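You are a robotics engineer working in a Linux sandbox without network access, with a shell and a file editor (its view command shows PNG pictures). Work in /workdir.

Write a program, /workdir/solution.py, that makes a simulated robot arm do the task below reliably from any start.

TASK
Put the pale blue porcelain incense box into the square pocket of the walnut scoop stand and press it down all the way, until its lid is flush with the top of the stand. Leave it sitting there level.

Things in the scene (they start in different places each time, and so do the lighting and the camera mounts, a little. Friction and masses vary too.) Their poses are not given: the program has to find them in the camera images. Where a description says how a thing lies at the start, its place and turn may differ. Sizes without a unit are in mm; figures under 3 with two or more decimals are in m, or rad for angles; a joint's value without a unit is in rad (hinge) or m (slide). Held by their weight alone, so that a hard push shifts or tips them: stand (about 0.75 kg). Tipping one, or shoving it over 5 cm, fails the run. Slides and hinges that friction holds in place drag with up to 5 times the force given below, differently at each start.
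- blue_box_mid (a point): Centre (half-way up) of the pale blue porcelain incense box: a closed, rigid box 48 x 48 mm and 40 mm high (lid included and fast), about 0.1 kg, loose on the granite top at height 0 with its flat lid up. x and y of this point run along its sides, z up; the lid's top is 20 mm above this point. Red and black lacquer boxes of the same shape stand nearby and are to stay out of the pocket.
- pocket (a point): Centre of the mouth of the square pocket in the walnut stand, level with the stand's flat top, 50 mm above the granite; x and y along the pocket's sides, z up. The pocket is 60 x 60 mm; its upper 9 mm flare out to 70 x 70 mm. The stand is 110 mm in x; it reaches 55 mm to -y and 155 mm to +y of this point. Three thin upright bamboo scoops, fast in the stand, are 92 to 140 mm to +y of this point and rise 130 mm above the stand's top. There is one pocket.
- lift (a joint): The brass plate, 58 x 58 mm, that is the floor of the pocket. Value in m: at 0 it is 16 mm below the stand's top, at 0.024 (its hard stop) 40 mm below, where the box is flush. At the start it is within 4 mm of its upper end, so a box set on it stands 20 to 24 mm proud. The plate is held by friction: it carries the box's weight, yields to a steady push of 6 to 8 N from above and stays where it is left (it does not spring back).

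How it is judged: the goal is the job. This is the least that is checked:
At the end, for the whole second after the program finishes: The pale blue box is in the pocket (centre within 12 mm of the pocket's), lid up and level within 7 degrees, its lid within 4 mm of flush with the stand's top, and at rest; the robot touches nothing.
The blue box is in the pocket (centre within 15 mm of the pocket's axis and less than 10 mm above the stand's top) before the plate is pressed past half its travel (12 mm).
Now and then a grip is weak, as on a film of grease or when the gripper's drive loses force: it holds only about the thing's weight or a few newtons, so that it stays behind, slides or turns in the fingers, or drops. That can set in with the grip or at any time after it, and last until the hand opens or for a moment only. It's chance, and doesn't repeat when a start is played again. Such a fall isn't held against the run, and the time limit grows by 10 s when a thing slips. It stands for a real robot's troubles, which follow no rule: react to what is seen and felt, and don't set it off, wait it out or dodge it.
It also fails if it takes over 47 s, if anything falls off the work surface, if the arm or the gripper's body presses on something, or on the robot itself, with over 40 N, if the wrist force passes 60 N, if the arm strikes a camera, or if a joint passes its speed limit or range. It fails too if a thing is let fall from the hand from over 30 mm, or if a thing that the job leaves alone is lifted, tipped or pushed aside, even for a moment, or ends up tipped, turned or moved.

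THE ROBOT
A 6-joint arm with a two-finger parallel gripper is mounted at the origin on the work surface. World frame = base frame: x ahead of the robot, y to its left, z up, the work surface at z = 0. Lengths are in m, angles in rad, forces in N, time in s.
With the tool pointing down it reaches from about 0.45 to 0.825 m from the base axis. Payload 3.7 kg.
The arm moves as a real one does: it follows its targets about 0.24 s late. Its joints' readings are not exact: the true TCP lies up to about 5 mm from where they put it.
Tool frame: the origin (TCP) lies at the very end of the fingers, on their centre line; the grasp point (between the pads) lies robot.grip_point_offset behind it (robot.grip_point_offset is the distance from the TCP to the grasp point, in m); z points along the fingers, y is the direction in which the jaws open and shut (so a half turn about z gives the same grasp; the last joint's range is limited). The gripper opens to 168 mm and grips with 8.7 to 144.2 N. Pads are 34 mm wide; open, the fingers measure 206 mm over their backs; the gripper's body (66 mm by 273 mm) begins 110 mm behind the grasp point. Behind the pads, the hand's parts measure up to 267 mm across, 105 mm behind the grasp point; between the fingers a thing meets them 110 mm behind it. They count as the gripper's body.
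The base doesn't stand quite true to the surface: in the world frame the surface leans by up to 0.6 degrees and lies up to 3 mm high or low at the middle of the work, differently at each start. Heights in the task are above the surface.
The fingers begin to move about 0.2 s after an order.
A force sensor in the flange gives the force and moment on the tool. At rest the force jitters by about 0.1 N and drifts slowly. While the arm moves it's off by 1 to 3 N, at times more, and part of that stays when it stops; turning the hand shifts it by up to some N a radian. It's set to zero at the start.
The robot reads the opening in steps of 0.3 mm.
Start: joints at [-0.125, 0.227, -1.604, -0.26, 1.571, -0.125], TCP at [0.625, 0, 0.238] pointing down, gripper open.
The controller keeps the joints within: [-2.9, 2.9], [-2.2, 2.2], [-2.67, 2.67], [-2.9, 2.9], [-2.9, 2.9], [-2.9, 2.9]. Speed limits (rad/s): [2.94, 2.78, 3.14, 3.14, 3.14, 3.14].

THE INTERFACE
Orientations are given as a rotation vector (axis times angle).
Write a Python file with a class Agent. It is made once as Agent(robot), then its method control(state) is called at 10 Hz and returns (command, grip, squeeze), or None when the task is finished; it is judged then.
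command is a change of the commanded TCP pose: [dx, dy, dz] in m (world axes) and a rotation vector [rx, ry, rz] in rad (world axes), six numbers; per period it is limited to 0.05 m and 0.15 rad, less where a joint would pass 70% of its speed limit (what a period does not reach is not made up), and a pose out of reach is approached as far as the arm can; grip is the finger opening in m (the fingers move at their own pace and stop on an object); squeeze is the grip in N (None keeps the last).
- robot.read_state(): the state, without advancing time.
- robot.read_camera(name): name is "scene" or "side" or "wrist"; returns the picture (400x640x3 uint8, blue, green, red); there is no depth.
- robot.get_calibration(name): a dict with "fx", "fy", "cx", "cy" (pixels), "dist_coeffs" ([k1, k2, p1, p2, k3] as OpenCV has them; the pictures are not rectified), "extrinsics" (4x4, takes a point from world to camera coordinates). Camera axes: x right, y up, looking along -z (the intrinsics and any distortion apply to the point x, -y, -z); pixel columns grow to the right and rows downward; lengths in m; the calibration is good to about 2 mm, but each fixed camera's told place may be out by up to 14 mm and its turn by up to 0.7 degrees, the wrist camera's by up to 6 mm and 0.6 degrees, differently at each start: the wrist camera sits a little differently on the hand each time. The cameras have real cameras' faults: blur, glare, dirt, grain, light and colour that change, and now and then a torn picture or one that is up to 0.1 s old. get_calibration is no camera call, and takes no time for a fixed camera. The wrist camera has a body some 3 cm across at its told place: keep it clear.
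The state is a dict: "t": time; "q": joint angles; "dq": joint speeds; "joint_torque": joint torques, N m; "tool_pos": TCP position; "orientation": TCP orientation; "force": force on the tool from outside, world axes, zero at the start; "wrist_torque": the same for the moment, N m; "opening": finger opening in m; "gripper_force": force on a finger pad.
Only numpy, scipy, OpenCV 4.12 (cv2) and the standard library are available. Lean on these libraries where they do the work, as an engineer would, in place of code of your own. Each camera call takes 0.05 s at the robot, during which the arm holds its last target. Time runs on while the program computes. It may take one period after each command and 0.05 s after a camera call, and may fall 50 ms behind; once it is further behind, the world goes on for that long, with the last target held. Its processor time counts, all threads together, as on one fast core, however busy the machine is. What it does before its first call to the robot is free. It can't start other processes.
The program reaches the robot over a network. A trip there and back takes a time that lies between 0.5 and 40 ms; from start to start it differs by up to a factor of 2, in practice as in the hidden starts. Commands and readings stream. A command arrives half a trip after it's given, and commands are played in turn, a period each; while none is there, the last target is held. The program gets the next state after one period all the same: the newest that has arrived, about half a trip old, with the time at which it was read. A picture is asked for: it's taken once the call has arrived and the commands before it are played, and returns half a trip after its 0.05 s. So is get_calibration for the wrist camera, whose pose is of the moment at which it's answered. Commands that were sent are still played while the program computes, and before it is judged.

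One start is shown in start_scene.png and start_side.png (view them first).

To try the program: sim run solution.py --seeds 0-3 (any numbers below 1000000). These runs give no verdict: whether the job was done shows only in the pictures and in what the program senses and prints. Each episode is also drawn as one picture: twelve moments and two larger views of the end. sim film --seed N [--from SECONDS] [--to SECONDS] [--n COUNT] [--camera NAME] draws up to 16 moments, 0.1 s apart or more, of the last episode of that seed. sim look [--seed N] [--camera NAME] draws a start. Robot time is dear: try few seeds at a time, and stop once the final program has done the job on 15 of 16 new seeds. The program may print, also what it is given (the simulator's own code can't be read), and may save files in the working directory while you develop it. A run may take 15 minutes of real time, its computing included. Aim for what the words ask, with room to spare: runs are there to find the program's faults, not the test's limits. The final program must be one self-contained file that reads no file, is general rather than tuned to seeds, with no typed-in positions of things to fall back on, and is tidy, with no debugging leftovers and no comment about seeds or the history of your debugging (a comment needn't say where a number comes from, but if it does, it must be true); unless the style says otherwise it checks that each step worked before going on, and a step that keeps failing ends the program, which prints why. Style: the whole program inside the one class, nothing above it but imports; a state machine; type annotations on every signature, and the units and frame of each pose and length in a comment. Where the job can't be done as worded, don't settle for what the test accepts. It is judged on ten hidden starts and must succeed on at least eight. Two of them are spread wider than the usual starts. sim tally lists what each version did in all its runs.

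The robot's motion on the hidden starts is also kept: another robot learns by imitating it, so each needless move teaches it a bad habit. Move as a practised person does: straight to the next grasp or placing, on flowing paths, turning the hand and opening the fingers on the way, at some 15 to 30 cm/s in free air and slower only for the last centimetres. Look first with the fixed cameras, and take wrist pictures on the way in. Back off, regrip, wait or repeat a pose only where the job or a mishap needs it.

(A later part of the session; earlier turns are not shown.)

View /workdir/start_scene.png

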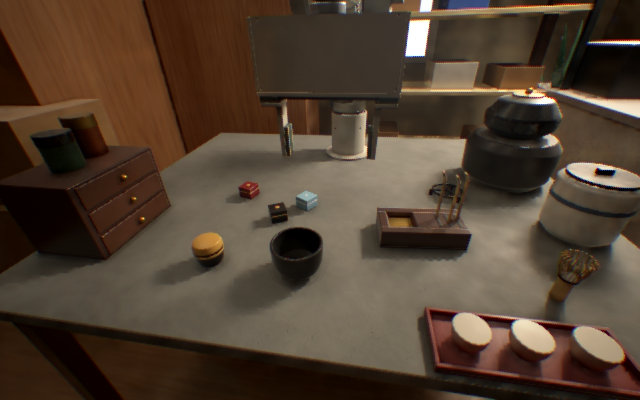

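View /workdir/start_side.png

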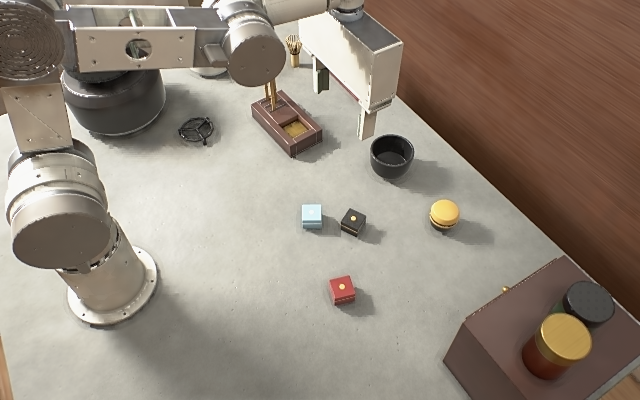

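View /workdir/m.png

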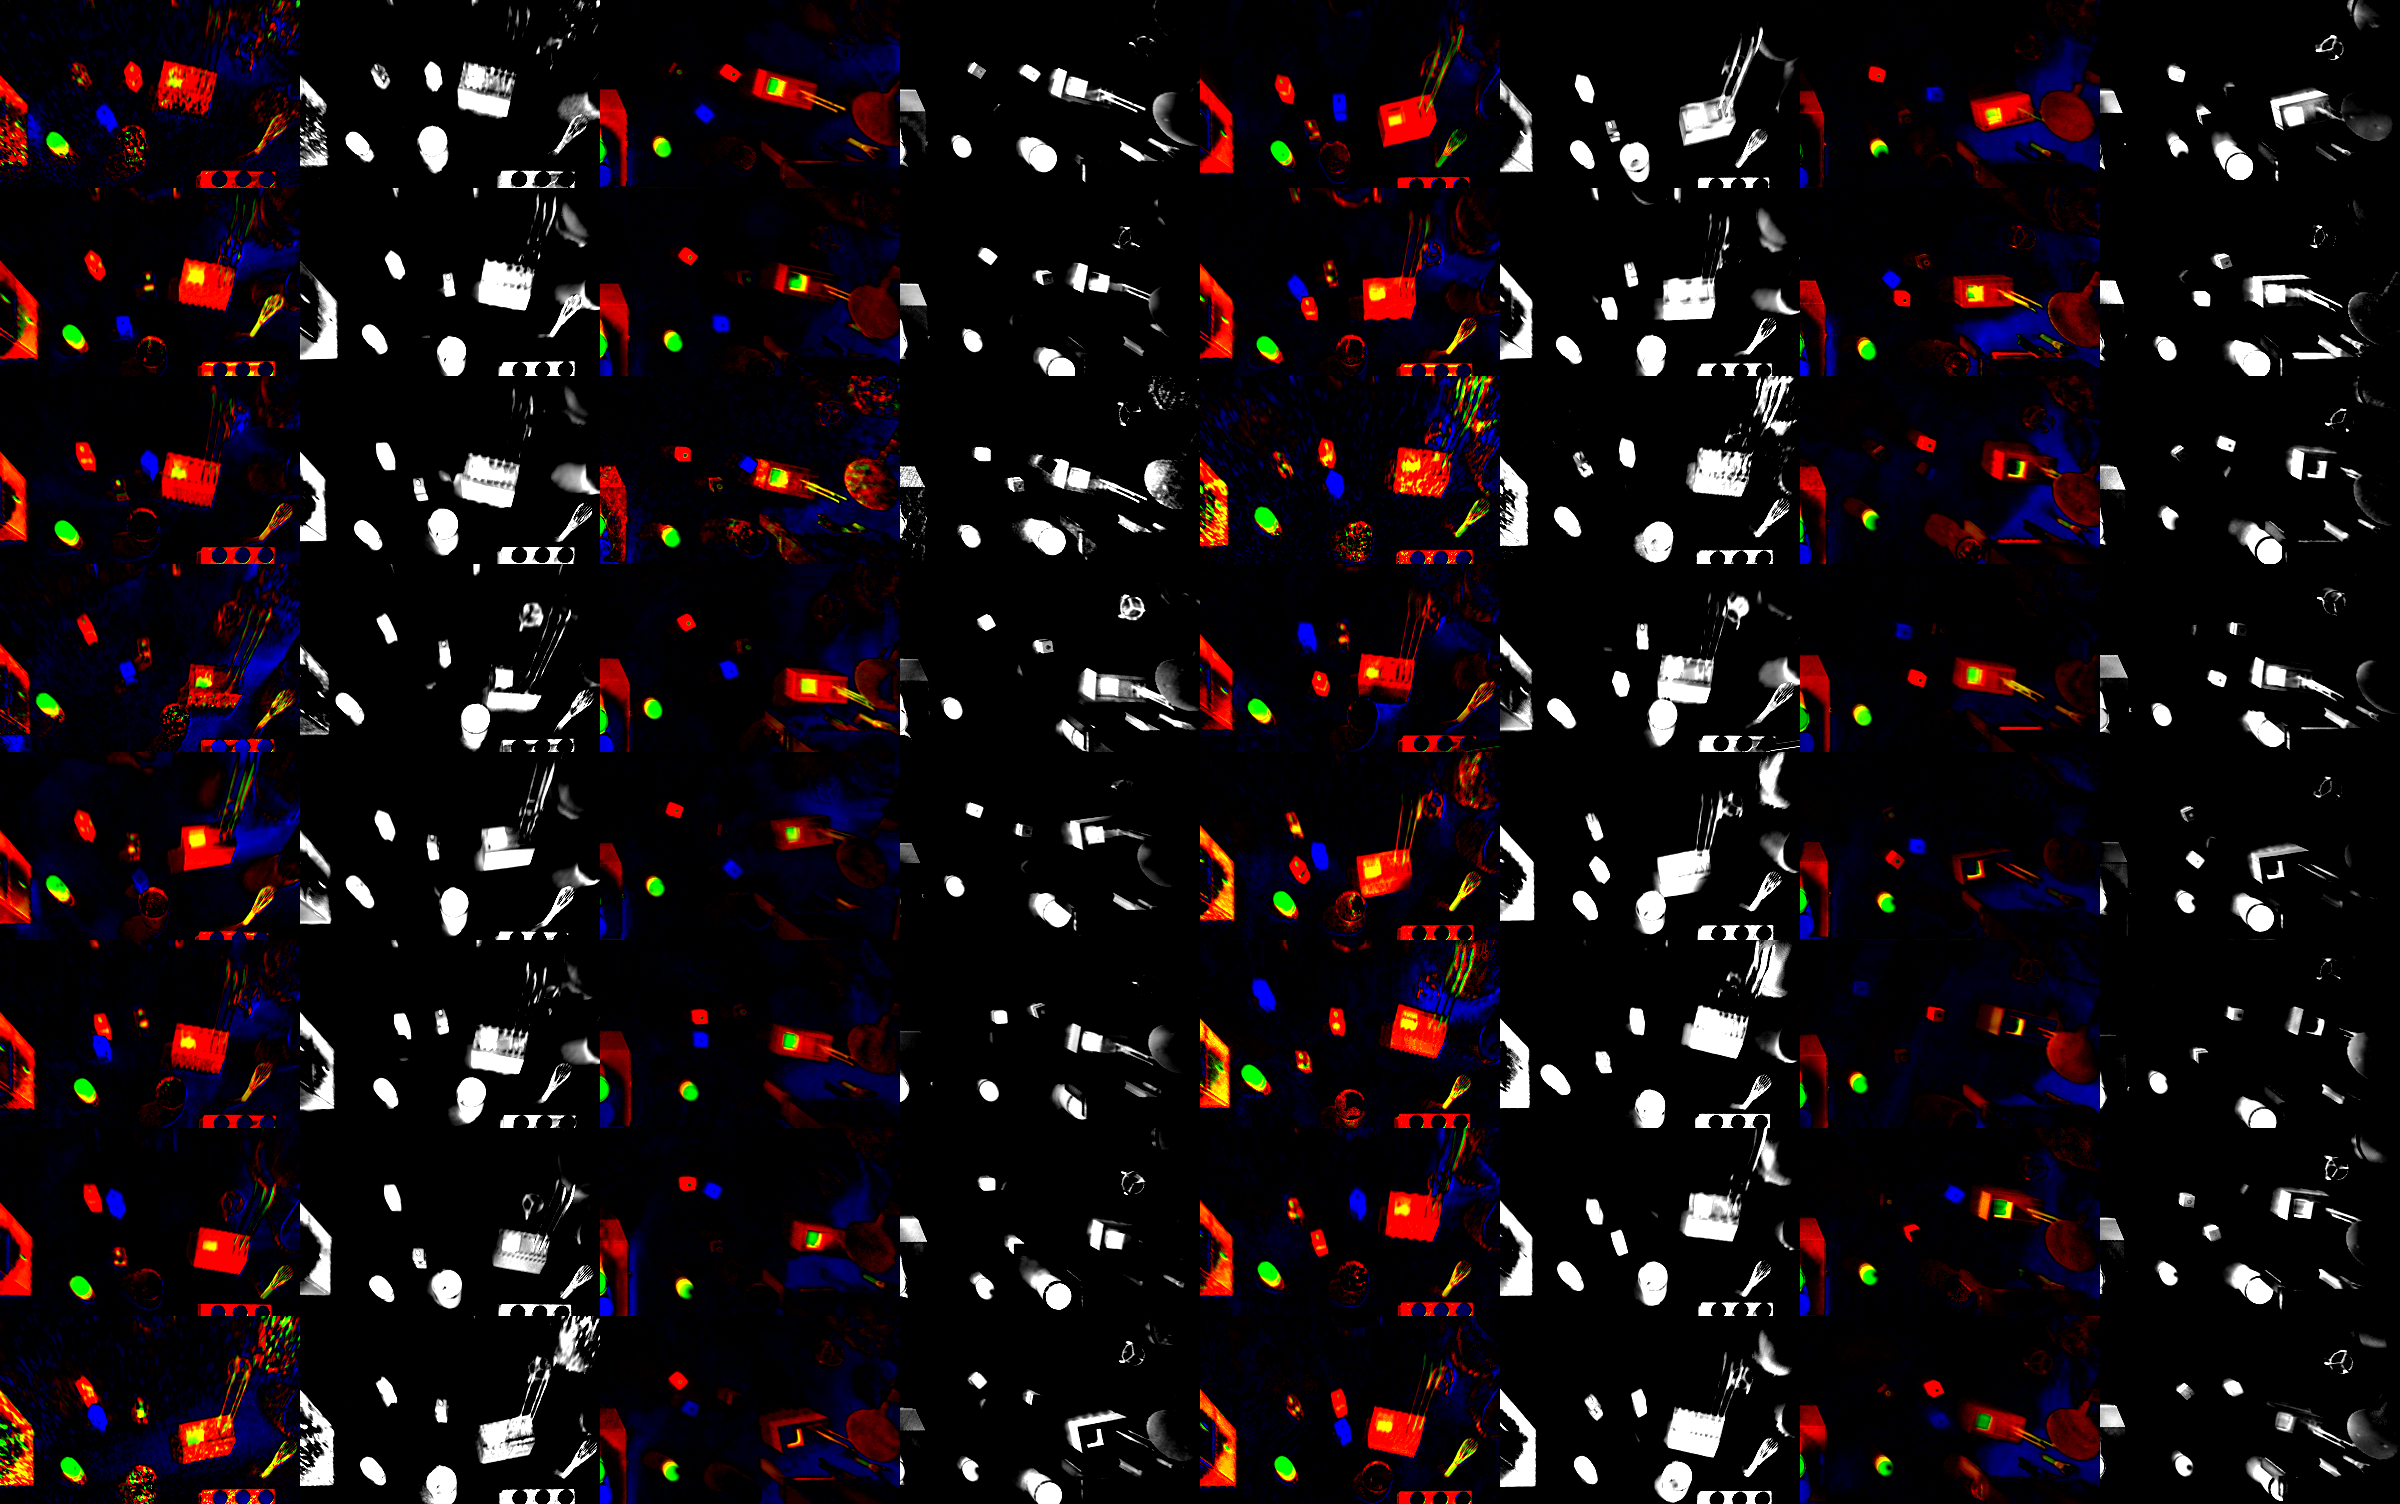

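```bash
cd /workdir; cat > solution.py <<'E'
from collections import deque
from dataclasses import dataclass
from enum import Enum, auto
from itertools import product
from typing import Any, Optional

import cv2
import numpy as np
from scipy.spatial.transform import Rotation


class Agent:
    PERIOD = 0.1
    BOX_HALF, BOX_HEIGHT = 0.024, 0.040
    STAND_HEIGHT = 0.050
    CELL = 0.004
    MAP_LOW, MAP_HIGH = (0.15, -0.56), (0.88, 0.56)

    @dataclass
    class View:
        image: np.ndarray
        lens: dict
        to_camera: np.ndarray
        hand: Optional[np.ndarray] = None
        blocks: tuple = ()

    def __init__(self, robot: Any) -> None:
        self.robot = robot
        self.box_edges = self._cuboid_edges((-0.024, -0.024, -0.04), (0.024, 0.024, 0.0), 0.003)
        self.stand_edges = self._stand_edges()
        axes = [np.arange(low, high, self.CELL) for low, high in zip(self.MAP_LOW, self.MAP_HIGH)]
        self.grid = np.stack(np.meshgrid(*axes, indexing="ij"), axis=-1)

    @staticmethod
    def _frame(pose):
        frame = np.eye(4)
        frame[:3, :3] = Rotation.from_euler("xyz", pose[3:]).as_matrix()
        frame[:3, 3] = pose[:3]
        return frame

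    @staticmethod
    def _apply(frame, points):
        return points @ frame[:3, :3].T + frame[:3, 3]

    def _project(self, view, points):
        local = self._apply(view.to_camera, points)
        x, y = -local[..., 0] / local[..., 2], local[..., 1] / local[..., 2]
        radius2 = x * x + y * y
        lens = view.lens
        k1, k2, _, _, k3 = lens["dist_coeffs"]
        gain = 1 + radius2 * (k1 + radius2 * (k2 + radius2 * k3))
        return np.stack([lens["fx"] * x * gain + lens["cx"], lens["fy"] * y * gain + lens["cy"]], axis=-1)

    @staticmethod
    def _edge(start, end, faces, step):
        start, end = np.array(start, float), np.array(end, float)
        length = np.linalg.norm(end - start)
        share = np.linspace(0.1, 0.9, max(3, int(length / step)))[:, None]
        rest = np.concatenate([(end - start) / length, faces[0], faces[-1]])
        return np.hstack([start + share * (end - start), np.tile(rest, (len(share), 1))])

    def _cuboid_edges(self, low, high, step):
        rows, unit = [], np.eye(3)
        for along in range(3):
            a, b = (along + 1) % 3, (along + 2) % 3
            for side_a, side_b in product((-1, 1), repeat=2):
                start = np.array(low)
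                start[a] = high[a] if side_a > 0 else low[a]
                start[b] = high[b] if side_b > 0 else low[b]
                end = start.copy()
                end[along] = high[along]
                rows.append(self._edge(start, end, [side_a * unit[a], side_b * unit[b]], step))
        return np.vstack(rows)

    def _stand_edges(self):
        up = np.array([0.0, 0.0, 1.0])
        rows = [self._cuboid_edges((-0.055, -0.055, -0.05), (0.055, 0.155, 0.0), 0.007)]
        for out in np.array([[1.0, 0, 0], [0, 1, 0], [-1, 0, 0], [0, -1, 0]]):
            along = np.cross(up, out)
            for half, depth, face in ((0.035, 0.0, up), (0.030, 0.009, up), (0.0295, 0.018, -out)):
                middle = half * out - depth * up
                rows.append(self._edge(middle - half * along, middle + half * along, [face], 0.006))
        for x in (-0.035, 0.035):
            rows.append(self._edge((x, 0.035, 0), (x, 0.155, 0), [up], 0.012))
        return np.vstack(rows)

    def _visible(self, view, edges, frame):
        eye = np.linalg.inv(view.to_camera @ frame)[:3, 3]
        sight = eye - edges[:, :3]
        sight /= np.linalg.norm(sight, axis=1, keepdims=True)
        seen = np.maximum((sight * edges[:, 6:9]).sum(1), (sight * edges[:, 9:12]).sum(1)) > 0.05
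        points = self._apply(frame, edges[:, :3])
        pixels = self._project(view, points)
        seen &= np.all((pixels > 5) & (pixels < np.array(view.image.shape[1::-1]) - 5), axis=1)
        if view.hand is not None:
            eye = np.linalg.inv(view.to_camera @ view.hand)[:3, 3]
            rays = self._apply(np.linalg.inv(view.hand), points) - eye
            for block in view.blocks:
                hits = (np.array(block)[:, None] - eye) / (rays + 1e-12)
                seen &= hits.min(0).max(1) > np.minimum(hits.max(0).min(1), 1.0)
        return edges[seen]

    def _linearise(self, view, edges, pose):
        frame = self._frame(pose)
        pixels = self._project(view, self._apply(frame, edges[:, :3]))
        along = self._project(view, self._apply(frame, edges[:, :3] + 1e-3 * edges[:, 3:6])) - pixels
        normals = along[:, ::-1] * (1, -1) / np.linalg.norm(along, axis=1, keepdims=True)
        moved = [self._project(view, self._apply(self._frame(pose + step), edges[:, :3])) for step in 1e-4 * np.eye(6)]
        return pixels, normals, (np.stack(moved, axis=-1) - pixels[..., None]) / 1e-4

    @staticmethod
    def _sample(image, pixels):
        return cv2.remap(image, pixels.astype(np.float32), None, cv2.INTER_LINEAR, borderMode=cv2.BORDER_REPLICATE)

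    def _fit(self, view, edges, guess, span, slack):
        """span: half widths searched, slack: prior sd"""
        smooth = np.log(cv2.GaussianBlur(view.image.astype(np.float32), (0, 0), 0.9) + 15)
        grey = cv2.transform(smooth, np.full((1, 3), 1 / 3))
        smooth = 2 * smooth - grey[..., None]
        gx, gy = (cv2.Sobel(smooth, -1, dx, 1 - dx, scale=1 / 8) for dx in (1, 0))
        total = np.full((1, 3), 1 / 3)
        tensor = cv2.merge([cv2.transform(part, total) for part in (gx * gx, gx * gy, gy * gy)])

        def strength(field, pixels, normals):
            xx, xy, yy = cv2.split(self._sample(field, pixels))
            nx, ny = normals[:, :1].astype(np.float32), normals[:, 1:].astype(np.float32)
            across = xx * nx * nx + 2 * xy * nx * ny + yy * ny * ny
            return np.sqrt(np.maximum(2 * across - xx - yy, 0))

        pose, span = np.array(guess, float), np.array(span, float)
        seen = self._visible(view, edges, self._frame(pose))
        if len(seen) < 20:
            return pose, 0.0
        few = seen[::max(1, len(seen) // 60)]
        pixels, normals, jacobian = self._linearise(view, few, pose)
        reach = span * np.sqrt((jacobian ** 2).sum(1).mean(0))
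        steps = [np.linspace(-s, s, 2 * min(int(np.ceil(r / 2.0)), 10) + 1) for s, r in zip(span, reach)]
        shifts = np.stack(np.meshgrid(*steps), axis=-1).reshape(-1, 6)
        found = strength(tensor, pixels[:, None] + np.swapaxes(jacobian @ shifts.T, 1, 2), normals)
        pose += shifts[np.argmax((found / (found + 0.04)).mean(0))]

        seen = self._visible(view, edges, self._frame(pose))
        if len(seen) < 20:
            return pose, 0.0
        prior = 1 / np.array(slack) ** 2
        for radius in (3.5, 2.5, 2.0, 1.5, 1.5):
            pixels, normals, jacobian = self._linearise(view, seen, pose)
            offsets = np.arange(-radius, radius + 0.1, 0.25)
            profile = strength(tensor, pixels[:, None] + normals[:, None] * offsets[:, None], normals)
            best = profile.argmax(1)
            peak = profile.max(1)
            hit = (best > 0) & (best < len(offsets) - 1)
            weight = hit * peak / (peak + 0.03) / (1 + (2.5 * offsets[best] / radius) ** 2)
            rows = np.einsum("ni,nij->nj", normals, jacobian)
            pose += np.linalg.solve(rows.T @ (rows * weight[:, None]) + np.diag(prior),
                                    rows.T @ (weight * offsets[best]) - prior * (pose - guess))
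        return pose, float(np.mean(hit * peak / (peak + 0.015)))

    def _colour_maps(self, view, height):
        points = np.dstack([self.grid, np.full(self.grid.shape[:2], height)])
        plan = self._sample(cv2.GaussianBlur(view.image, (0, 0), 0.8), self._project(view, points))
        granite = cv2.resize(cv2.medianBlur(np.ascontiguousarray(plan[::4, ::4]), 31), plan.shape[1::-1])
        b, g, r = cv2.split(np.log((plan + np.float32(8)) / (granite + np.float32(8))))
        light = (b + g + r) / 3
        ramp = lambda value, low, high: np.clip((value - low) / (high - low), 0, 1)
        return {"blue": ramp(np.minimum(b - r, 1.6 * (g - r)), 0, 0.4) * ramp(light, -0.7, -0.3),
                "wood": ramp(r - g, 0, 0.2) * ramp(-light, 0, 0.3),
                "brass": ramp(np.minimum(g, r) - b, 0.1, 0.4),
                "solid": np.maximum(ramp(-light, 0.5, 0.9), ramp(r - np.minimum(g, b), 0.15, 0.35))}

    def _spot_box(self, views):
        scores = []
        for view in views:
            blue = self._colour_maps(view, 0.025)["blue"]
            around = cv2.dilate(cv2.morphologyEx(cv2.blur(blue, (7, 7)), cv2.MORPH_OPEN, np.ones((19, 19))), np.ones((5, 5)))
            scores.append(cv2.blur(blue, (11, 11)) - around)
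        total = sum(cv2.dilate(s, np.ones((7, 7))) + 0.3 * s for s in scores)
        cell = np.unravel_index(total.argmax(), total.shape)
        return self.grid[cell], total.max()

    def _spot_stand(self, views):
        maps = [{name: cv2.resize(layer, None, fx=0.5, fy=0.5, interpolation=cv2.INTER_AREA)
                 for name, layer in self._colour_maps(view, self.STAND_HEIGHT).items()} for view in views]
        cells = self.grid[::2, ::2] + self.CELL / 2
        patch = np.stack(np.meshgrid(*[np.arange(-28, 29) * 2 * self.CELL] * 2, indexing="ij"), axis=-1)
        middle = np.mean([self.MAP_LOW, self.MAP_HIGH], axis=0)
        best = (-np.inf, None)
        for yaw in np.radians(np.arange(-180, 180, 10)):
            turn = Rotation.from_euler("z", yaw).as_matrix()[:2, :2]
            outside = lambda points: (np.abs(points @ turn - (0, 0.05)) - (0.055, 0.105)).max(-1)
            pocket = np.abs(patch @ turn).max(-1) < 0.032
            total = 0
            for view, layers in zip(views, maps):
                eye = np.linalg.inv(view.to_camera)[:3, 3]
                foot = (eye[:2] - middle) * self.STAND_HEIGHT / eye[2]
                gap = np.minimum(outside(patch), outside(patch - foot))
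                body, ring = (gap < 0) & ~pocket, (gap > 0.008) & (gap < 0.04)
                total = total + cv2.filter2D(layers["wood"] + 0.5 * layers["solid"], -1, body / body.sum() - ring / ring.sum())
                total = total + 0.7 * cv2.filter2D(layers["brass"], -1, pocket / pocket.sum() - ring / ring.sum())
            cell = np.unravel_index(total.argmax(), total.shape)
            if total[cell] > best[0]:
                best = (total[cell], np.array([*cells[cell], self.STAND_HEIGHT, 0, 0, yaw]))
        return best[1], best[0]
E
cat > t1.py <<'E'
import pickle,numpy as np,cv2,time
from solution import Agent
cv2.setNumThreads(1)
np.set_printoptions(precision=3,suppress=True,linewidth=200)
a=Agent(None)
def draw(v,edges,pose,size,sc):
    e=a._visible(v,edges,a._frame(pose)); p=a._project(v,a._apply(a._frame(pose),e[:,:3]))
    c=a._project(v,a._apply(a._frame(pose),edges[:,:3].mean(0)))
    M=np.array([[sc,0,size/2-sc*c[0]],[0,sc,size/2-sc*c[1]]])
    im=cv2.warpAffine(v.image,M,(size,size),flags=cv2.INTER_CUBIC)
    for q in p: cv2.circle(im,tuple(np.round(M@[*q,1]).astype(int).tolist()),1,(0,255,0),-1)
    return im
if __name__=='__main__':
  rows=[]
  for n in range(16):
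    d=pickle.load(open(f'd/p{n}.pk','rb'))
    V=[a.View(d[c][0],d[c][1],d[c][1]['extrinsics']) for c in('scene','side')]
    t=time.time();b,sb=a._spot_box(V);t1=time.time();s,ss=a._spot_stand(V);t2=time.time()
    print(n,b,round(sb,2),s[[0,1,5]],round(ss,2),round(t1-t,3),round(t2-t1,3))
    r=[]
    for v in V:
        t=time.time()
        p,q=a._fit(v,a.stand_edges,s,(.025,.025,0,0,0,.2),(.1,.1,1e-4,1e-4,1e-4,1));t1=time.time()
        pb,qb=max((a._fit(v,a.box_edges,np.array([*b,.04,0,0,y]),(.025,.025,0,0,0,.26),(.1,.1,1e-4,1e-4,1e-4,1)) for y in (0,.52,1.05)),key=lambda x:x[1])
        print('    ',p[[0,1,5]],round(q,2),pb[[0,1,5]],round(qb,2),round(t1-t,3),round(time.time()-t1,3))
        r+=[draw(v,a.stand_edges,p,220,2),draw(v,a.box_edges,pb,220,5)]
    rows.append(np.hstack(r))
  cv2.imwrite('m.png',np.vstack([np.hstack(rows[i:i+2]) for i in range(0,16,2)]))
E
OMP_NUM_THREADS=1 python3 t1.py
```

View /workdir/m.png

```text
0 [ 0.61  -0.172] 1.78 [ 0.488  0.09  -0.349] 2.6 0.014 0.231
     [ 0.477  0.097 -0.231] 0.7 [ 0.597 -0.185  0.771] 0.67 0.023 0.058
     [ 0.495  0.098 -0.24 ] 0.67 [ 0.608 -0.178  0.853] 0.85 0.02 0.055
1 [ 0.534 -0.052] 1.28 [0.616 0.17  0.349] 2.67 0.01 0.211
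     [0.625 0.181 0.228] 0.64 [ 0.546 -0.046  0.061] 0.78 0.019 0.053
     [0.609 0.171 0.199] 0.75 [ 0.531 -0.055 -0.061] 0.69 0.02 0.055
2 [ 0.686 -0.116] 1.77 [0.52  0.178 0.   ] 2.65 0.01 0.204
     [ 0.507  0.178 -0.189] 0.67 [ 0.686 -0.11  -0.022] 0.78 0.017 0.05
     [ 0.523  0.187 -0.218] 0.79 [ 0.698 -0.111  0.03 ] 0.71 0.02 0.054
3 [ 0.522 -0.228] 1.85 [0.568 0.098 0.   ] 3.05 0.009 0.196
     [0.572 0.106 0.036] 0.47 [ 0.529 -0.22   0.852] 0.56 0.018 0.052
     [0.567 0.094 0.035] 0.77 [ 0.517 -0.232  0.899] 0.78 0.019 0.057
4 [0.494 0.004] 1.89 [0.552 0.106 0.   ] 2.86 0.01 0.212
     [ 0.54   0.112 -0.209] 0.7 [ 0.481 -0.008  0.917] 0.67 0.019 0.06
     [ 0.554  0.108 -0.206] 0.74 [ 0.504 -0.004 -0.518] 0.86 0.021 0.056
5 [ 0.55  -0.064] 1.26 [0.512 0.234 0.   ] 2.27 0.012 0.211
     [ 0.511  0.24  -0.105] 0.65 [ 0.557 -0.067 -0.551] 0.76 0.016 0.057
     [ 0.514  0.256 -0.11 ] 0.73 [ 0.535 -0.085  0.956] 0.67 0.02 0.06
6 [ 0.57  -0.088] 1.72 [0.632 0.21  0.   ] 2.32 0.01 0.222
     [ 0.621  0.211 -0.046] 0.66 [ 0.568 -0.093  0.284] 0.78 0.017 0.05
     [ 0.638  0.226 -0.062] 0.77 [ 0.578 -0.077  0.327] 0.65 0.021 0.057
7 [ 0.406 -0.184] 1.52 [0.592 0.09  0.   ] 2.46 0.009 0.184
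     [ 0.585  0.092 -0.139] 0.73 [ 0.413 -0.182  1.386] 0.79 0.014 0.045
     [ 0.595  0.095 -0.133] 0.73 [ 0.422 -0.182 -0.141] 0.63 0.015 0.041
8 [ 0.638 -0.052] 0.91 [0.496 0.17  0.   ] 1.97 0.009 0.186
     [0.505 0.186 0.144] 0.53 [ 0.645 -0.044  0.763] 0.63 0.016 0.046
     [0.478 0.17  0.135] 0.78 [ 0.623 -0.063  0.858] 0.75 0.017 0.048
9 [ 0.526 -0.132] 1.84 [0.624 0.082 0.349] 1.89 0.009 0.196
     [0.627 0.086 0.148] 0.72 [ 0.54  -0.131 -0.126] 0.79 0.016 0.044
     [0.615 0.09  0.14 ] 0.71 [ 0.528 -0.127  1.439] 0.64 0.017 0.053
10 [ 0.554 -0.196] 1.92 [0.56  0.146 0.   ] 2.53 0.01 0.199
     [ 0.56   0.149 -0.175] 0.75 [ 0.559 -0.205 -0.028] 0.79 0.015 0.039
     [ 0.554  0.161 -0.174] 0.75 [ 0.551 -0.196  1.545] 0.75 0.015 0.043
11 [ 0.334 -0.364] 1.34 [ 0.488  0.226 -0.349] 1.87 0.008 0.192
     [ 0.482  0.232 -0.273] 0.64 [ 0.336 -0.365  1.421] 0.79 0.015 0.043
     [ 0.488  0.249 -0.229] 0.7 [ 0.345 -0.352 -0.177] 0.74 0.016 0.048
12 [ 0.406 -0.144] 1.8 [0.608 0.234 0.   ] 1.96 0.008 0.17
     [ 0.62   0.24  -0.187] 0.53 [ 0.421 -0.148  1.034] 0.7 0.013 0.039
     [ 0.591  0.251 -0.141] 0.67 [ 0.4   -0.147  1.073] 0.78 0.014 0.041
13 [0.422 0.032] 1.58 [0.472 0.202 0.   ] 2.55 0.007 0.166
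     [ 0.475  0.205 -0.125] 0.69 [0.422 0.027 0.917] 0.8 0.013 0.035
     [ 0.469  0.203 -0.125] 0.76 [0.417 0.023 1.019] 0.73 0.013 0.035
14 [ 0.518 -0.232] 1.56 [0.64  0.17  0.349] 1.94 0.007 0.164
     [0.639 0.175 0.184] 0.71 [ 0.527 -0.225  1.133] 0.8 0.013 0.035
     [0.632 0.166 0.179] 0.65 [ 0.522 -0.235  1.114] 0.63 0.013 0.037
15 [ 0.574 -0.036] 1.46 [0.584 0.13  0.   ] 2.2 0.007 0.164
     [ 0.587  0.135 -0.208] 0.67 [ 0.582 -0.037  0.602] 0.66 0.013 0.038
     [ 0.572  0.134 -0.227] 0.67 [ 0.57  -0.038  0.612] 0.6 0.014 0.039
```

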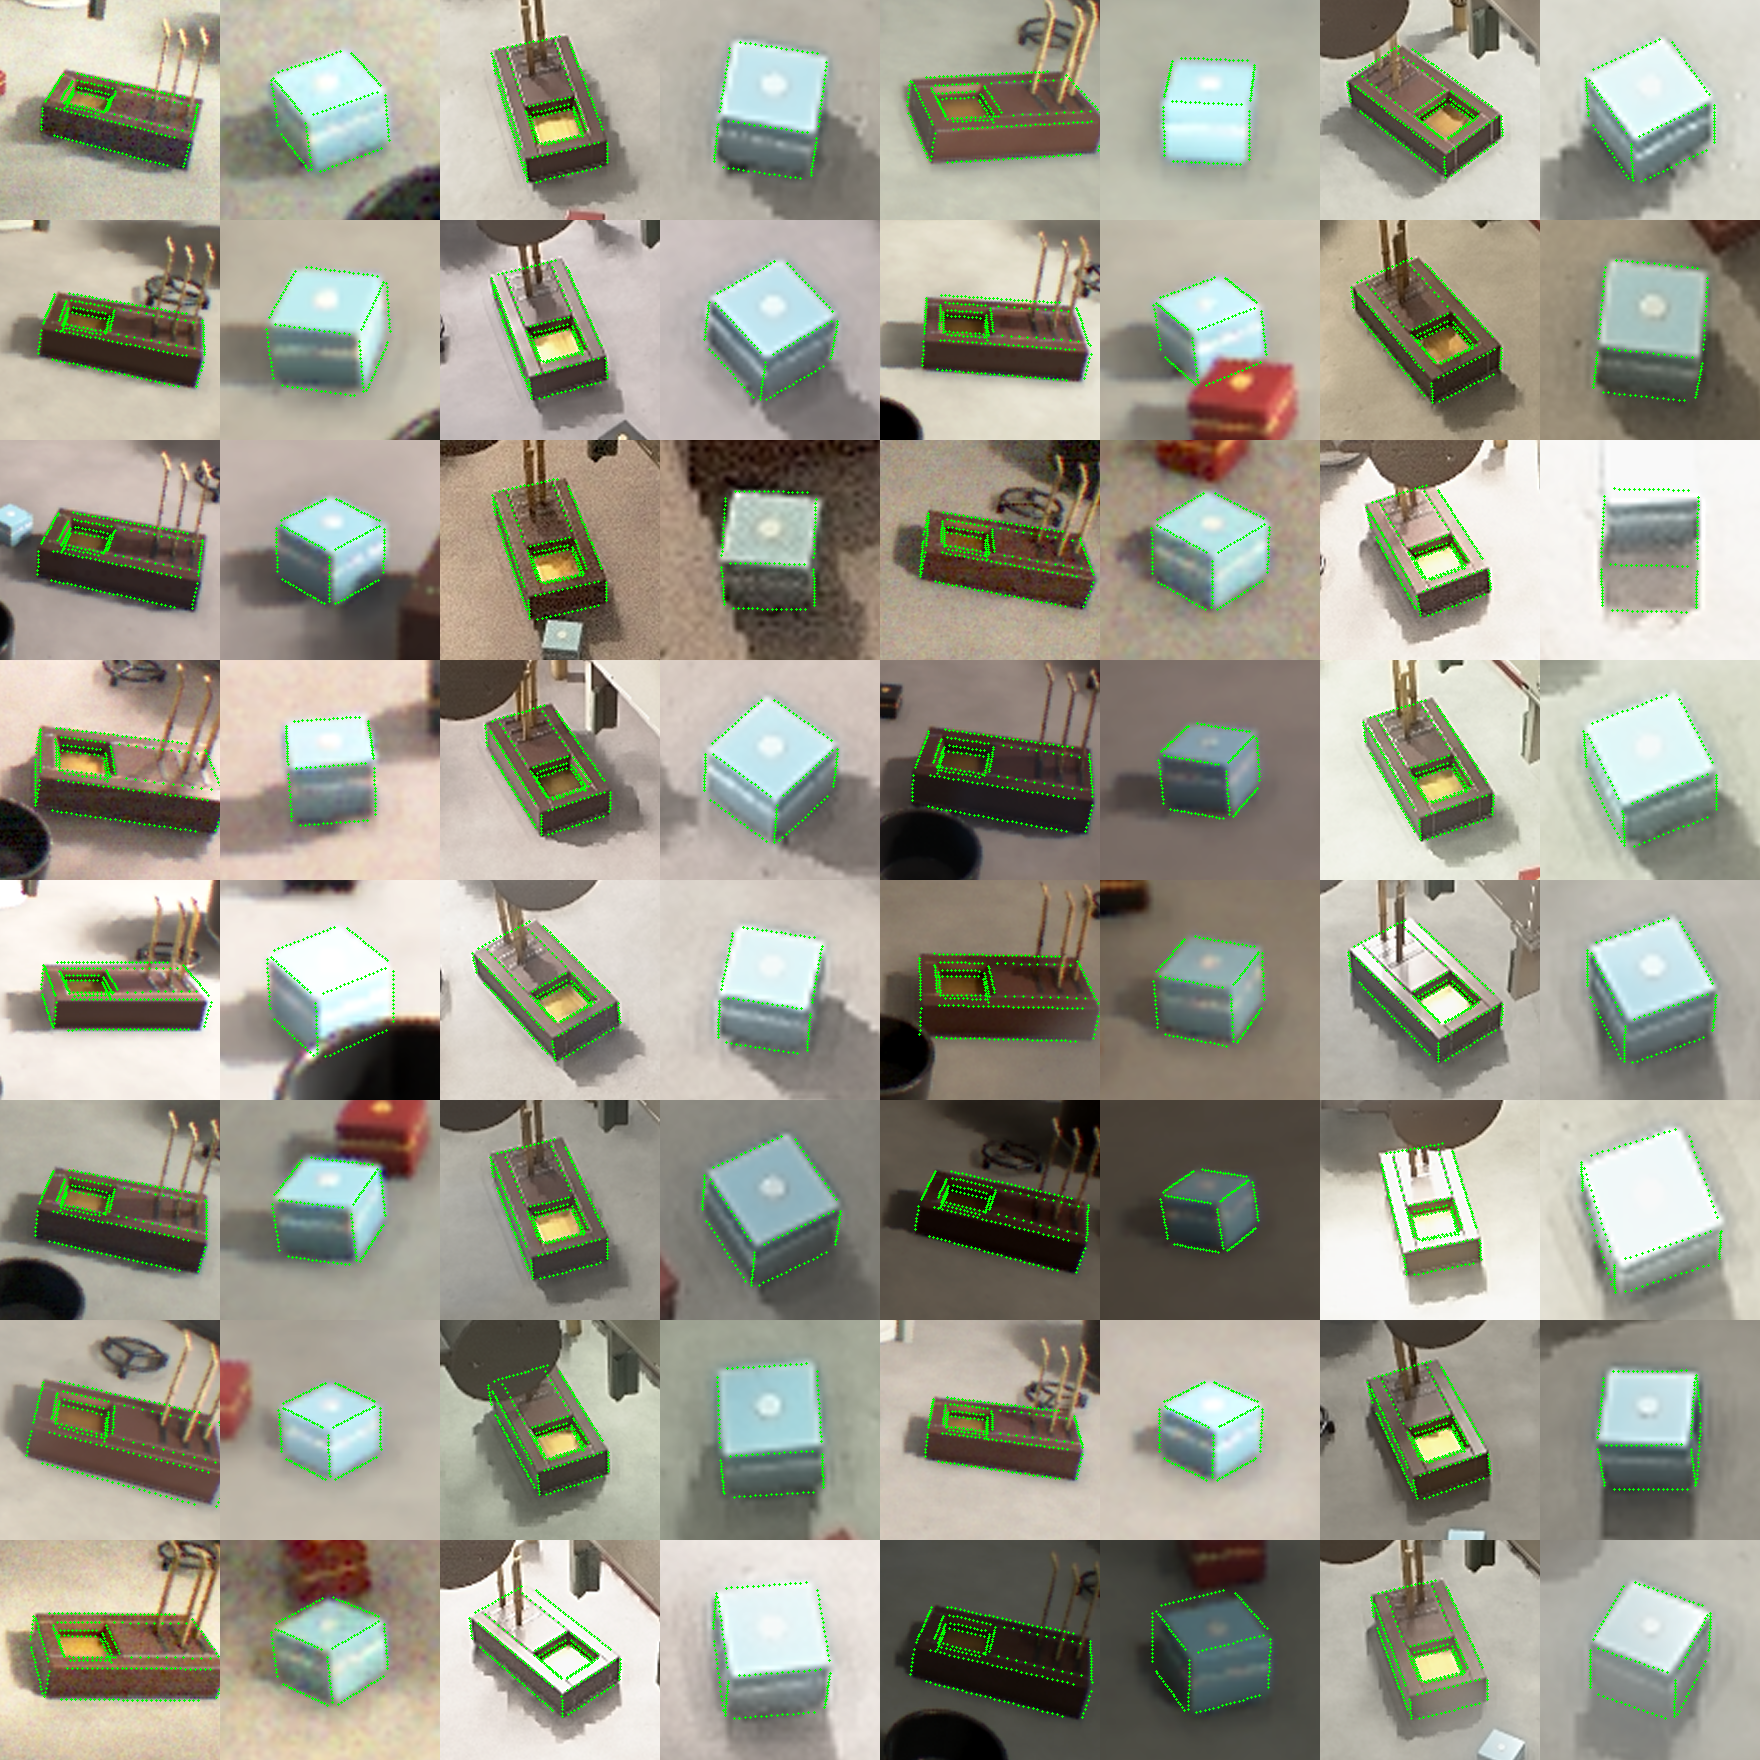

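```bash
cd /workdir; sed 's/^            if total\[cell\] > best\[0\]:/            if abs(yaw)<.6 or abs(yaw)>2.7: print(round(yaw,2),total[cell],body.sum(),ring.sum(),pocket.sum())\n&/' solution.py > s2.py; python3 -c "
import pickle
from s2 import Agent
a=Agent(None)
for n in (9,10):
  d=pickle.load(open(f'd/p{n}.pk','rb'))
  V=[a.View(d[c][0],d[c][1],d[c][1]['extrinsics']) for c in('scene','side')]
  print(a._spot_stand(V))"
```

```text
-3.14 1.6303877 385 456 49
-2.97 1.5475918 405 463 65
-2.79 1.5037038 420 460 61
-0.52 1.352405 365 455 65
-0.35 1.5117522 376 460 61
-0.17 1.6149952 384 463 65
0.0 1.8438364 385 456 49
0.17 1.8657708 407 470 65
0.35 1.893376 421 470 61
0.52 1.8397948 421 466 65
2.79 1.498205 377 446 61
2.97 1.5530387 385 456 65
(array([0.624     , 0.082     , 0.05      , 0.        , 0.        ,
       0.34906585]), np.float32(1.893376))
-3.14 1.6562243 385 456 49
-2.97 1.4916368 403 463 65
-2.79 1.3832195 418 460 61
-0.52 2.123376 363 455 65
-0.35 2.3516977 373 459 61
-0.17 2.389835 382 460 65
0.0 2.5267372 385 456 49
0.17 2.1568193 403 468 65
0.35 2.017982 419 469 61
0.52 1.8250942 419 466 65
2.79 1.6195623 374 448 61
2.97 1.6793939 381 455 65
(array([0.56 , 0.146, 0.05 , 0.   , 0.   , 0.   ]), np.float32(2.5267372))
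```

```bash
cd /workdir; python3 - <<'E'
s=open('solution.py').read()
i=s.index('    def _spot_stand'); s=s[:i]
s=s.replace('''    def __init__(self, robot: Any) -> None:
        self.robot = robot
''','''    class State(Enum):
        SURVEY = auto()
        REACH = auto()
        DESCEND = auto()
        GRIP = auto()
        LIFT = auto()
        CARRY = auto()
        LOWER = auto()
        SEAT = auto()
        RELEASE = auto()
        POISE = auto()
        PRESS = auto()
        WITHDRAW = auto()
        DONE = auto()

    def __init__(self, robot: Any) -> None:
        self.robot = robot
        self.state = self.State.SURVEY
        self.since = 0.0
        self.readings = deque(maxlen=8)
        self.lead = None
        self.trail = deque(maxlen=3)
        self.opening = 0.168
        self.lenses = {}
        self.mount = None
''')
s+='''    def _spot_stand(self, views):
        maps = [{name: cv2.resize(layer, None, fx=0.5, fy=0.5, interpolation=cv2.INTER_AREA)
                 for name, layer in self._colour_maps(view, self.STAND_HEIGHT).items()} for view in views]
        cells = self.grid[::2, ::2] + self.CELL / 2
        patch = np.stack(np.meshgrid(*[np.arange(-26, 27) * 2 * self.CELL] * 2, indexing="ij"), axis=-1)
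        middle = np.mean([self.MAP_LOW, self.MAP_HIGH], axis=0)
        inside = lambda gap: np.clip(0.5 - gap / (2 * self.CELL), 0, 1)
        found = []
        for yaw in np.radians(np.arange(-180, 180, 15)):
            turn = Rotation.from_euler("z", yaw).as_matrix()[:2, :2]
            outside = lambda points: (np.abs(points @ turn - (0, 0.05)) - (0.055, 0.105)).max(-1)
            pocket = inside(np.abs(patch @ turn).max(-1) - 0.032)
            total = 0
            for view, layers in zip(views, maps):
                eye = np.linalg.inv(view.to_camera)[:3, 3]
                foot = (eye[:2] - middle) * self.STAND_HEIGHT / eye[2]
                gap = np.minimum(outside(patch), outside(patch - foot))
                body, ring = inside(gap) - pocket, inside(gap - 0.04) - inside(gap - 0.008)
                total = total + cv2.filter2D(layers["wood"] + 0.5 * layers["solid"], -1, body / body.sum() - ring / ring.sum())
                total = total + cv2.filter2D(layers["brass"], -1, pocket / pocket.sum() - body / body.sum())
            cell = np.unravel_index(total.argmax(), total.shape)
            found.append((total[cell], np.array([*cells[cell], self.STAND_HEIGHT, 0, 0, yaw])))
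        best = max(found, key=lambda item: item[0])
        other = max((item for item in found if np.cos(item[1][5] - best[1][5]) < 0), key=lambda item: item[0])
        results = []
        for score, guess in (best, other):
            fits = [self._fit(view, self.stand_edges, guess, (0.025, 0.025, 0, 0, 0, 0.22), self.UPRIGHT) for view in views]
            results.append((score + 2 * sum(q for _, q in fits), np.mean([p for p, _ in fits], axis=0)))
        print("stand", [(round(float(a), 2), b) for a, b in results])
        return max(results, key=lambda item: item[0])[1]

    UPRIGHT = (0.1, 0.1, 1e-4, 1e-4, 1e-4, 1.0)
    FREE_HEIGHT = (0.1, 0.1, 0.006, 0.01, 0.01, 1.0)

    @staticmethod
    def _wrap(angle, period):
        return (angle + period / 2) % period - period / 2

    def _hand(self, reading):
        frame = np.eye(4)
        frame[:3, :3] = Rotation.from_rotvec(reading["orientation"]).as_matrix() * (1, -1, -1)
        frame[:3, 3] = reading["tool_pos"]
        return frame

    @staticmethod
    def _pose(frame):
        return np.concatenate([frame[:3, 3], Rotation.from_matrix(frame[:3, :3]).as_euler("xyz")])

    def _fixed_view(self, name):
        lens = self.robot.get_calibration(name)
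        return self.View(self.robot.read_camera(name), lens, np.array(lens["extrinsics"]))

    def _wrist_view(self, holding=False):
        image = self.robot.read_camera("wrist")
        self.readings.append(self.robot.read_state())
        times = [reading["t"] for reading in self.readings]
        poses = np.array([self._pose(self._hand(reading)) for reading in self.readings])
        hand = self._frame(np.array([np.interp(times[-1] - 0.05, times, column) for column in poses.T]))
        half = self.readings[-1]["opening"] / 2
        blocks = [((-0.04, -0.14, 0.11), (0.04, 0.14, 0.2)),
                  ((-0.021, half - 0.002, -0.004), (0.021, half + 0.024, 0.12)),
                  ((-0.021, -half - 0.024, -0.004), (0.021, -half + 0.002, 0.12))]
        return self.View(image, self.wrist_lens, self.mount @ np.linalg.inv(hand), hand, tuple(blocks))

    # motion
    def _steer(self, goal, speed):
        way = np.array(goal) - self.lead
        periods = max(np.linalg.norm(way[:3]) / speed, abs(way[3]) / 1.4) / self.PERIOD
        self.lead = self.lead + way / max(periods, 1.0)
        return periods <= 1.0

    def _halt(self, height):
        self.lead[2] = height
        self.trail.extend([self.lead.copy()] * self.trail.maxlen)

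    def _enter(self, state):
        self.state, self.since, self.fresh = state, self.now["t"], True
        self.looks, self.sure = 0, False
        print(f"{self.now['t']:.2f}", state.name, self.here)

    def control(self, state):
        self.now = state
        self.readings.append(state)
        self.here = self._pose(self._hand(state))[[0, 1, 2, 5]]
        if self.lead is None:
            self.lead, self.sent = self.here.copy(), self.here.copy()
            self._halt(self.lead[2])
            self.wrist_lens = self.robot.get_calibration("wrist")
            self.mount = self.wrist_lens["extrinsics"] @ self._hand(state)
        getattr(self, "_" + self.state.name.lower())()
        if self.state is self.State.DONE:
            return None
        self.trail.append(self.lead.copy())
        target = np.mean(self.trail, axis=0)
        step, self.sent = target - self.sent, target
        return [*step[:3], 0.0, 0.0, step[3]], self.opening, 30.0

    def _survey(self):
        views = [self._fixed_view(name) for name in ("scene", "side")]
        self.stand = self._spot_stand(views)
        spot, score = self._spot_box(views)
        fits = [max((self._fit(view, self.box_edges, np.array([*spot, 0.04, 0, 0, yaw]), (0.022, 0.022, 0, 0, 0, 0.26), self.UPRIGHT)
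                     for yaw in (0, 0.52, 1.05)), key=lambda fit: fit[1]) for view in views]
        self.box = np.array([*np.mean([p[:2] for p, _ in fits], axis=0), 0.04, 0, 0, fits[1][0][5]])
        place = self.stand[5] + np.pi / 2
        self.box[5] = place - 0.2 + self._wrap(self.box[5] - place + 0.2, np.pi / 2)
        print("box", self.box, "stand", self.stand)
        self.opening = 0.072
        self._enter(self.State.REACH)

    def _over_box(self, height):
        return np.array([self.box[0], self.box[1], self.box[2] + height, self.box[5]])

    def _see_box(self):
        view = self._wrist_view()
        pose, quality = self._fit(view, self.box_edges, np.array([*self.box[:2], 0.04, 0, 0, self.box[5]]), (0.02, 0.02, 0, 0, 0, 0.2), self.FREE_HEIGHT)
        print("  box", pose, round(quality, 2), self._pose(view.hand))
        self.looks += 1
        self.sure = np.linalg.norm(pose[:2] - self.box[:2]) < 0.003 and self.looks > 1
        self.box = pose

    def _reach(self):
        if self._steer(self._over_box(0.08), 0.25):
            self._enter(self.State.DESCEND)

    def _descend(self):
        if not self.sure and np.linalg.norm(self.here[:2] - self.box[:2]) < (0.05 if self.looks == 0 else 0.015):
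            self._see_box()
        goal = self._over_box(-0.014 if self.sure else 0.02)
        self._steer(goal, 0.12 if self.lead[2] > self.box[2] + 0.02 else 0.08)
        if self.sure and np.linalg.norm(self.here[:3] - goal[:3]) < 0.004:
            self.opening = 0.03
            self._enter(self.State.GRIP)

    def _grip(self):
        if self.now["gripper_force"] > 15 or self.now["t"] - self.since > 2:
            self.held = self._pose(np.linalg.inv(self._hand(self.now)) @ self._frame(self.box))
            self.held[1] = 0
            self._enter(self.State.LIFT)

    def _lift(self):
        if self._steer(self._over_box(0.07), 0.2):
            self._enter(self.State.CARRY)

    def _over_pocket(self, height):
        yaw = self.stand[5] + np.pi / 2 - self.held[5]
        foot = self._apply(self._frame((0, 0, 0, 0, 0, yaw)) @ self._frame(self.held), np.array([0, 0, -0.04]))
        return np.array([*(self.stand[:3] - foot + (0, 0, height)), yaw])

    def _see_pocket(self):
        view = self._wrist_view()
        pose, q1 = self._fit(view, self.box_edges, self._pose(view.hand @ self._frame(self.held)), (0.006, 0.006, 0.006, 0, 0, 0), (0.01, 0.01, 0.01, 0.01, 0.01, 0.01))
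        self.held = self._pose(np.linalg.inv(view.hand) @ self._frame(pose))
        view.blocks += ((self.held[:3] - (0.028, 0.028, 0.044), self.held[:3] + (0.028, 0.028, 0.004)),)
        pose, quality = self._fit(view, self.stand_edges, np.array([*self.stand[:2], 0.05, 0, 0, self.stand[5]]), (0.02, 0.02, 0, 0, 0, 0.06), self.FREE_HEIGHT)
        print("  held", self.held, round(q1, 2), "stand", pose, round(quality, 2), self._pose(view.hand))
        self.looks += 1
        self.sure = np.linalg.norm(pose[:2] - self.stand[:2]) < 0.003 and self.looks > 1
        self.stand = pose

    def _carry(self):
        if self._steer(self._over_pocket(0.04), 0.25):
            self._enter(self.State.LOWER)

    def _lower(self):
        goal = self._over_pocket(0.012)
        if np.linalg.norm(self.here[:2] - goal[:2]) < (0.06 if self.looks == 0 else 0.015):
            self._see_pocket()
        self._steer(self._over_pocket(0.012), 0.08)
        if self.sure:
            self.zero = self.now["force"].copy()
            self._enter(self.State.SEAT)

    def _seat(self):
        self._steer(self._over_pocket(-0.026), 0.06 if self.lead[2] > self._over_pocket(-0.010)[2] else 0.015)
        if self.now["force"][2] - self.zero[2] > 4 or self.now["t"] - self.since > 3:
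            self._halt(self.here[2])
            self.lid = self.here[2] + self.held[2]
            self.opening = 0.062
            self._enter(self.State.RELEASE)

    def _release(self):
        if self.now["opening"] > 0.054:
            self._enter(self.State.POISE)

    def _poise(self):
        goal = self._over_pocket(0)
        goal[2] = self.lid + 0.012
        self._steer(goal, 0.12)
        if self.here[2] > self.lid + 0.004:
            if self.opening > 0.01:
                self._wrist_view()
            self.opening = 0.004
        if self.now["opening"] < 0.012:
            self.zero = self.now["force"].copy()
            self._enter(self.State.PRESS)

    def _press(self):
        goal = self._over_pocket(0)
        goal[2] = self.lid - 0.04
        self._steer(goal, 0.012)
        if self.now["force"][2] - self.zero[2] > 44 or self.now["t"] - self.since > 6:
            self._halt(self.here[2])
            self._enter(self.State.WITHDRAW)

    def _withdraw(self):
        goal = self._over_pocket(0)
        goal[2] = self.stand[2] + 0.07
        self._steer(goal, 0.15)
        if self.here[2] > goal[2] - 0.004:
            self._wrist_view()
            self._enter(self.State.DONE)
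'''
open('solution.py','w').write(s)
E
cat > wrap.py <<'E'

import pickle, os, time
np.set_printoptions(precision=4, suppress=True, linewidth=250)
_Base = Agent
class _Rob:
    def __init__(s, r, log): s.r, s.log = r, log; s.grip_point_offset = r.grip_point_offset
    def read_state(s):
        st = s.r.read_state(); s.log['states'].append(st); return st
    def get_calibration(s, n):
        c = s.r.get_calibration(n); s.log['cal'][n] = c; return c
    def read_camera(s, n):
        im = s.r.read_camera(n); s.log['pics'].append((n, im, len(s.log['states']))); return im
class Agent(_Base):
    def __init__(s, robot):
        s.log = dict(states=[], cal={}, pics=[], ctl=[], fits=[])
        super().__init__(_Rob(robot, s.log))
    def _fit(s, view, edges, *a, **k):
        r = super()._fit(view, edges, *a, **k)
        if view.hand is not None:
            s.log['fits'].append((len(s.log['pics']) - 1, dict(view.__dict__), edges is s.stand_edges, [np.array(x) for x in a], r[0].copy(), r[1], s.state.name))
        return r
    def inject(s, st, out): return out
    def control(s, st):
        s.log['states'].append(st); t = time.process_time()
        out = s.inject(st, super().control(st))
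        s.log['ctl'].append((st, s.state.name, s.sent.copy(), s.opening, time.process_time() - t))
        if out is None or (st['t'] > 44 and not hasattr(s, 'saved')):
            s.saved = 1
            name = 'L/%d.pk' % (time.time() * 1000 % 1e8); pickle.dump(s.log, open(name, 'wb')); print('LOG', name)
        return out
E
mkdir -p L; cat solution.py wrap.py > dev.py; sim run dev.py --seeds 1
```

```text
seed 1: stopped at 12.82 s: the force at the wrist passed 60 N (12.82 s, 0.41 s of it while the program computed)
  peaks (forces smoothed over 0.04 s; joint_speed as a share of its limit): {'wrist_N': 60.3, 'joint_speed': 0.48}
  printed:
    stand [(5.7, array([ 0.6171,  0.176 ,  0.05  , -0.    , -0.    ,  0.2078])), (4.48, array([ 0.5953,  0.2725,  0.05  ,  0.    ,  0.    , -2.9171]))]
    box [ 0.5382 -0.0505  0.04    0.      0.      1.5294] stand [ 0.6171  0.176   0.05   -0.     -0.      0.2078]
    0.00 REACH [ 0.6246  0.0001  0.238  -0.    ]
    1.61 DESCEND [ 0.5757 -0.0289  0.1706  0.8822]
      box [ 0.5279 -0.0495  0.0317  0.0033  0.0067  1.6073] 0.61 [ 0.5645 -0.0355  0.1553 -0.0002 -0.0001  1.08  ]
      box [ 0.5335 -0.0453  0.0395  0.0001  0.0069  1.5816] 0.77 [ 0.54   -0.0492  0.1127 -0.0036  0.0006  1.5041]
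      box [ 0.5343 -0.046   0.0391 -0.0019  0.0092  1.582 ] 0.83 [ 0.5343 -0.0497  0.0893  0.0003 -0.0001  1.5598]
    3.34 GRIP [ 0.5342 -0.0461  0.0287  1.5823]
    3.84 LIFT [ 0.5352 -0.0462  0.0263  1.5821]
    4.34 CARRY [ 0.5321 -0.0454  0.0374  1.582 ]
    5.34 LOWER [0.5813 0.0782 0.114  1.6933]
      held [ 0.0016  0.0042  0.0179 -0.0003  0.0213 -0.0007] 0.9 stand [ 0.6144  0.1888  0.05   -0.0001 -0.0019  0.2164] 0.55 [ 0.6021  0.1349  0.1157  0.0009 -0.0001  1.7439]
      held [ 0.0013  0.0039  0.0169 -0.0027  0.0275  0.0009] 0.9 stand [0.6124 0.1875 0.0435 0.0004 0.0009 0.206 ] 0.62 [ 0.6175  0.1778  0.1039 -0.0002  0.      1.779 ]
    6.04 SEAT [0.6174 0.1763 0.1068 1.7779]
    7.08 RELEASE [0.6169 0.1881 0.0566 1.776 ]
    7.48 POISE [0.6164 0.188  0.0555 1.7759]
    8.97 PRESS [0.6165 0.1881 0.0859 1.776 ]
    12.68 WITHDRAW [0.6208 0.1889 0.0524 1.776 ]
seed 1 drawn, picture: /workdir/pics/film_19_1.png
1 run
```

View /workdir/pics/film_19_1.png

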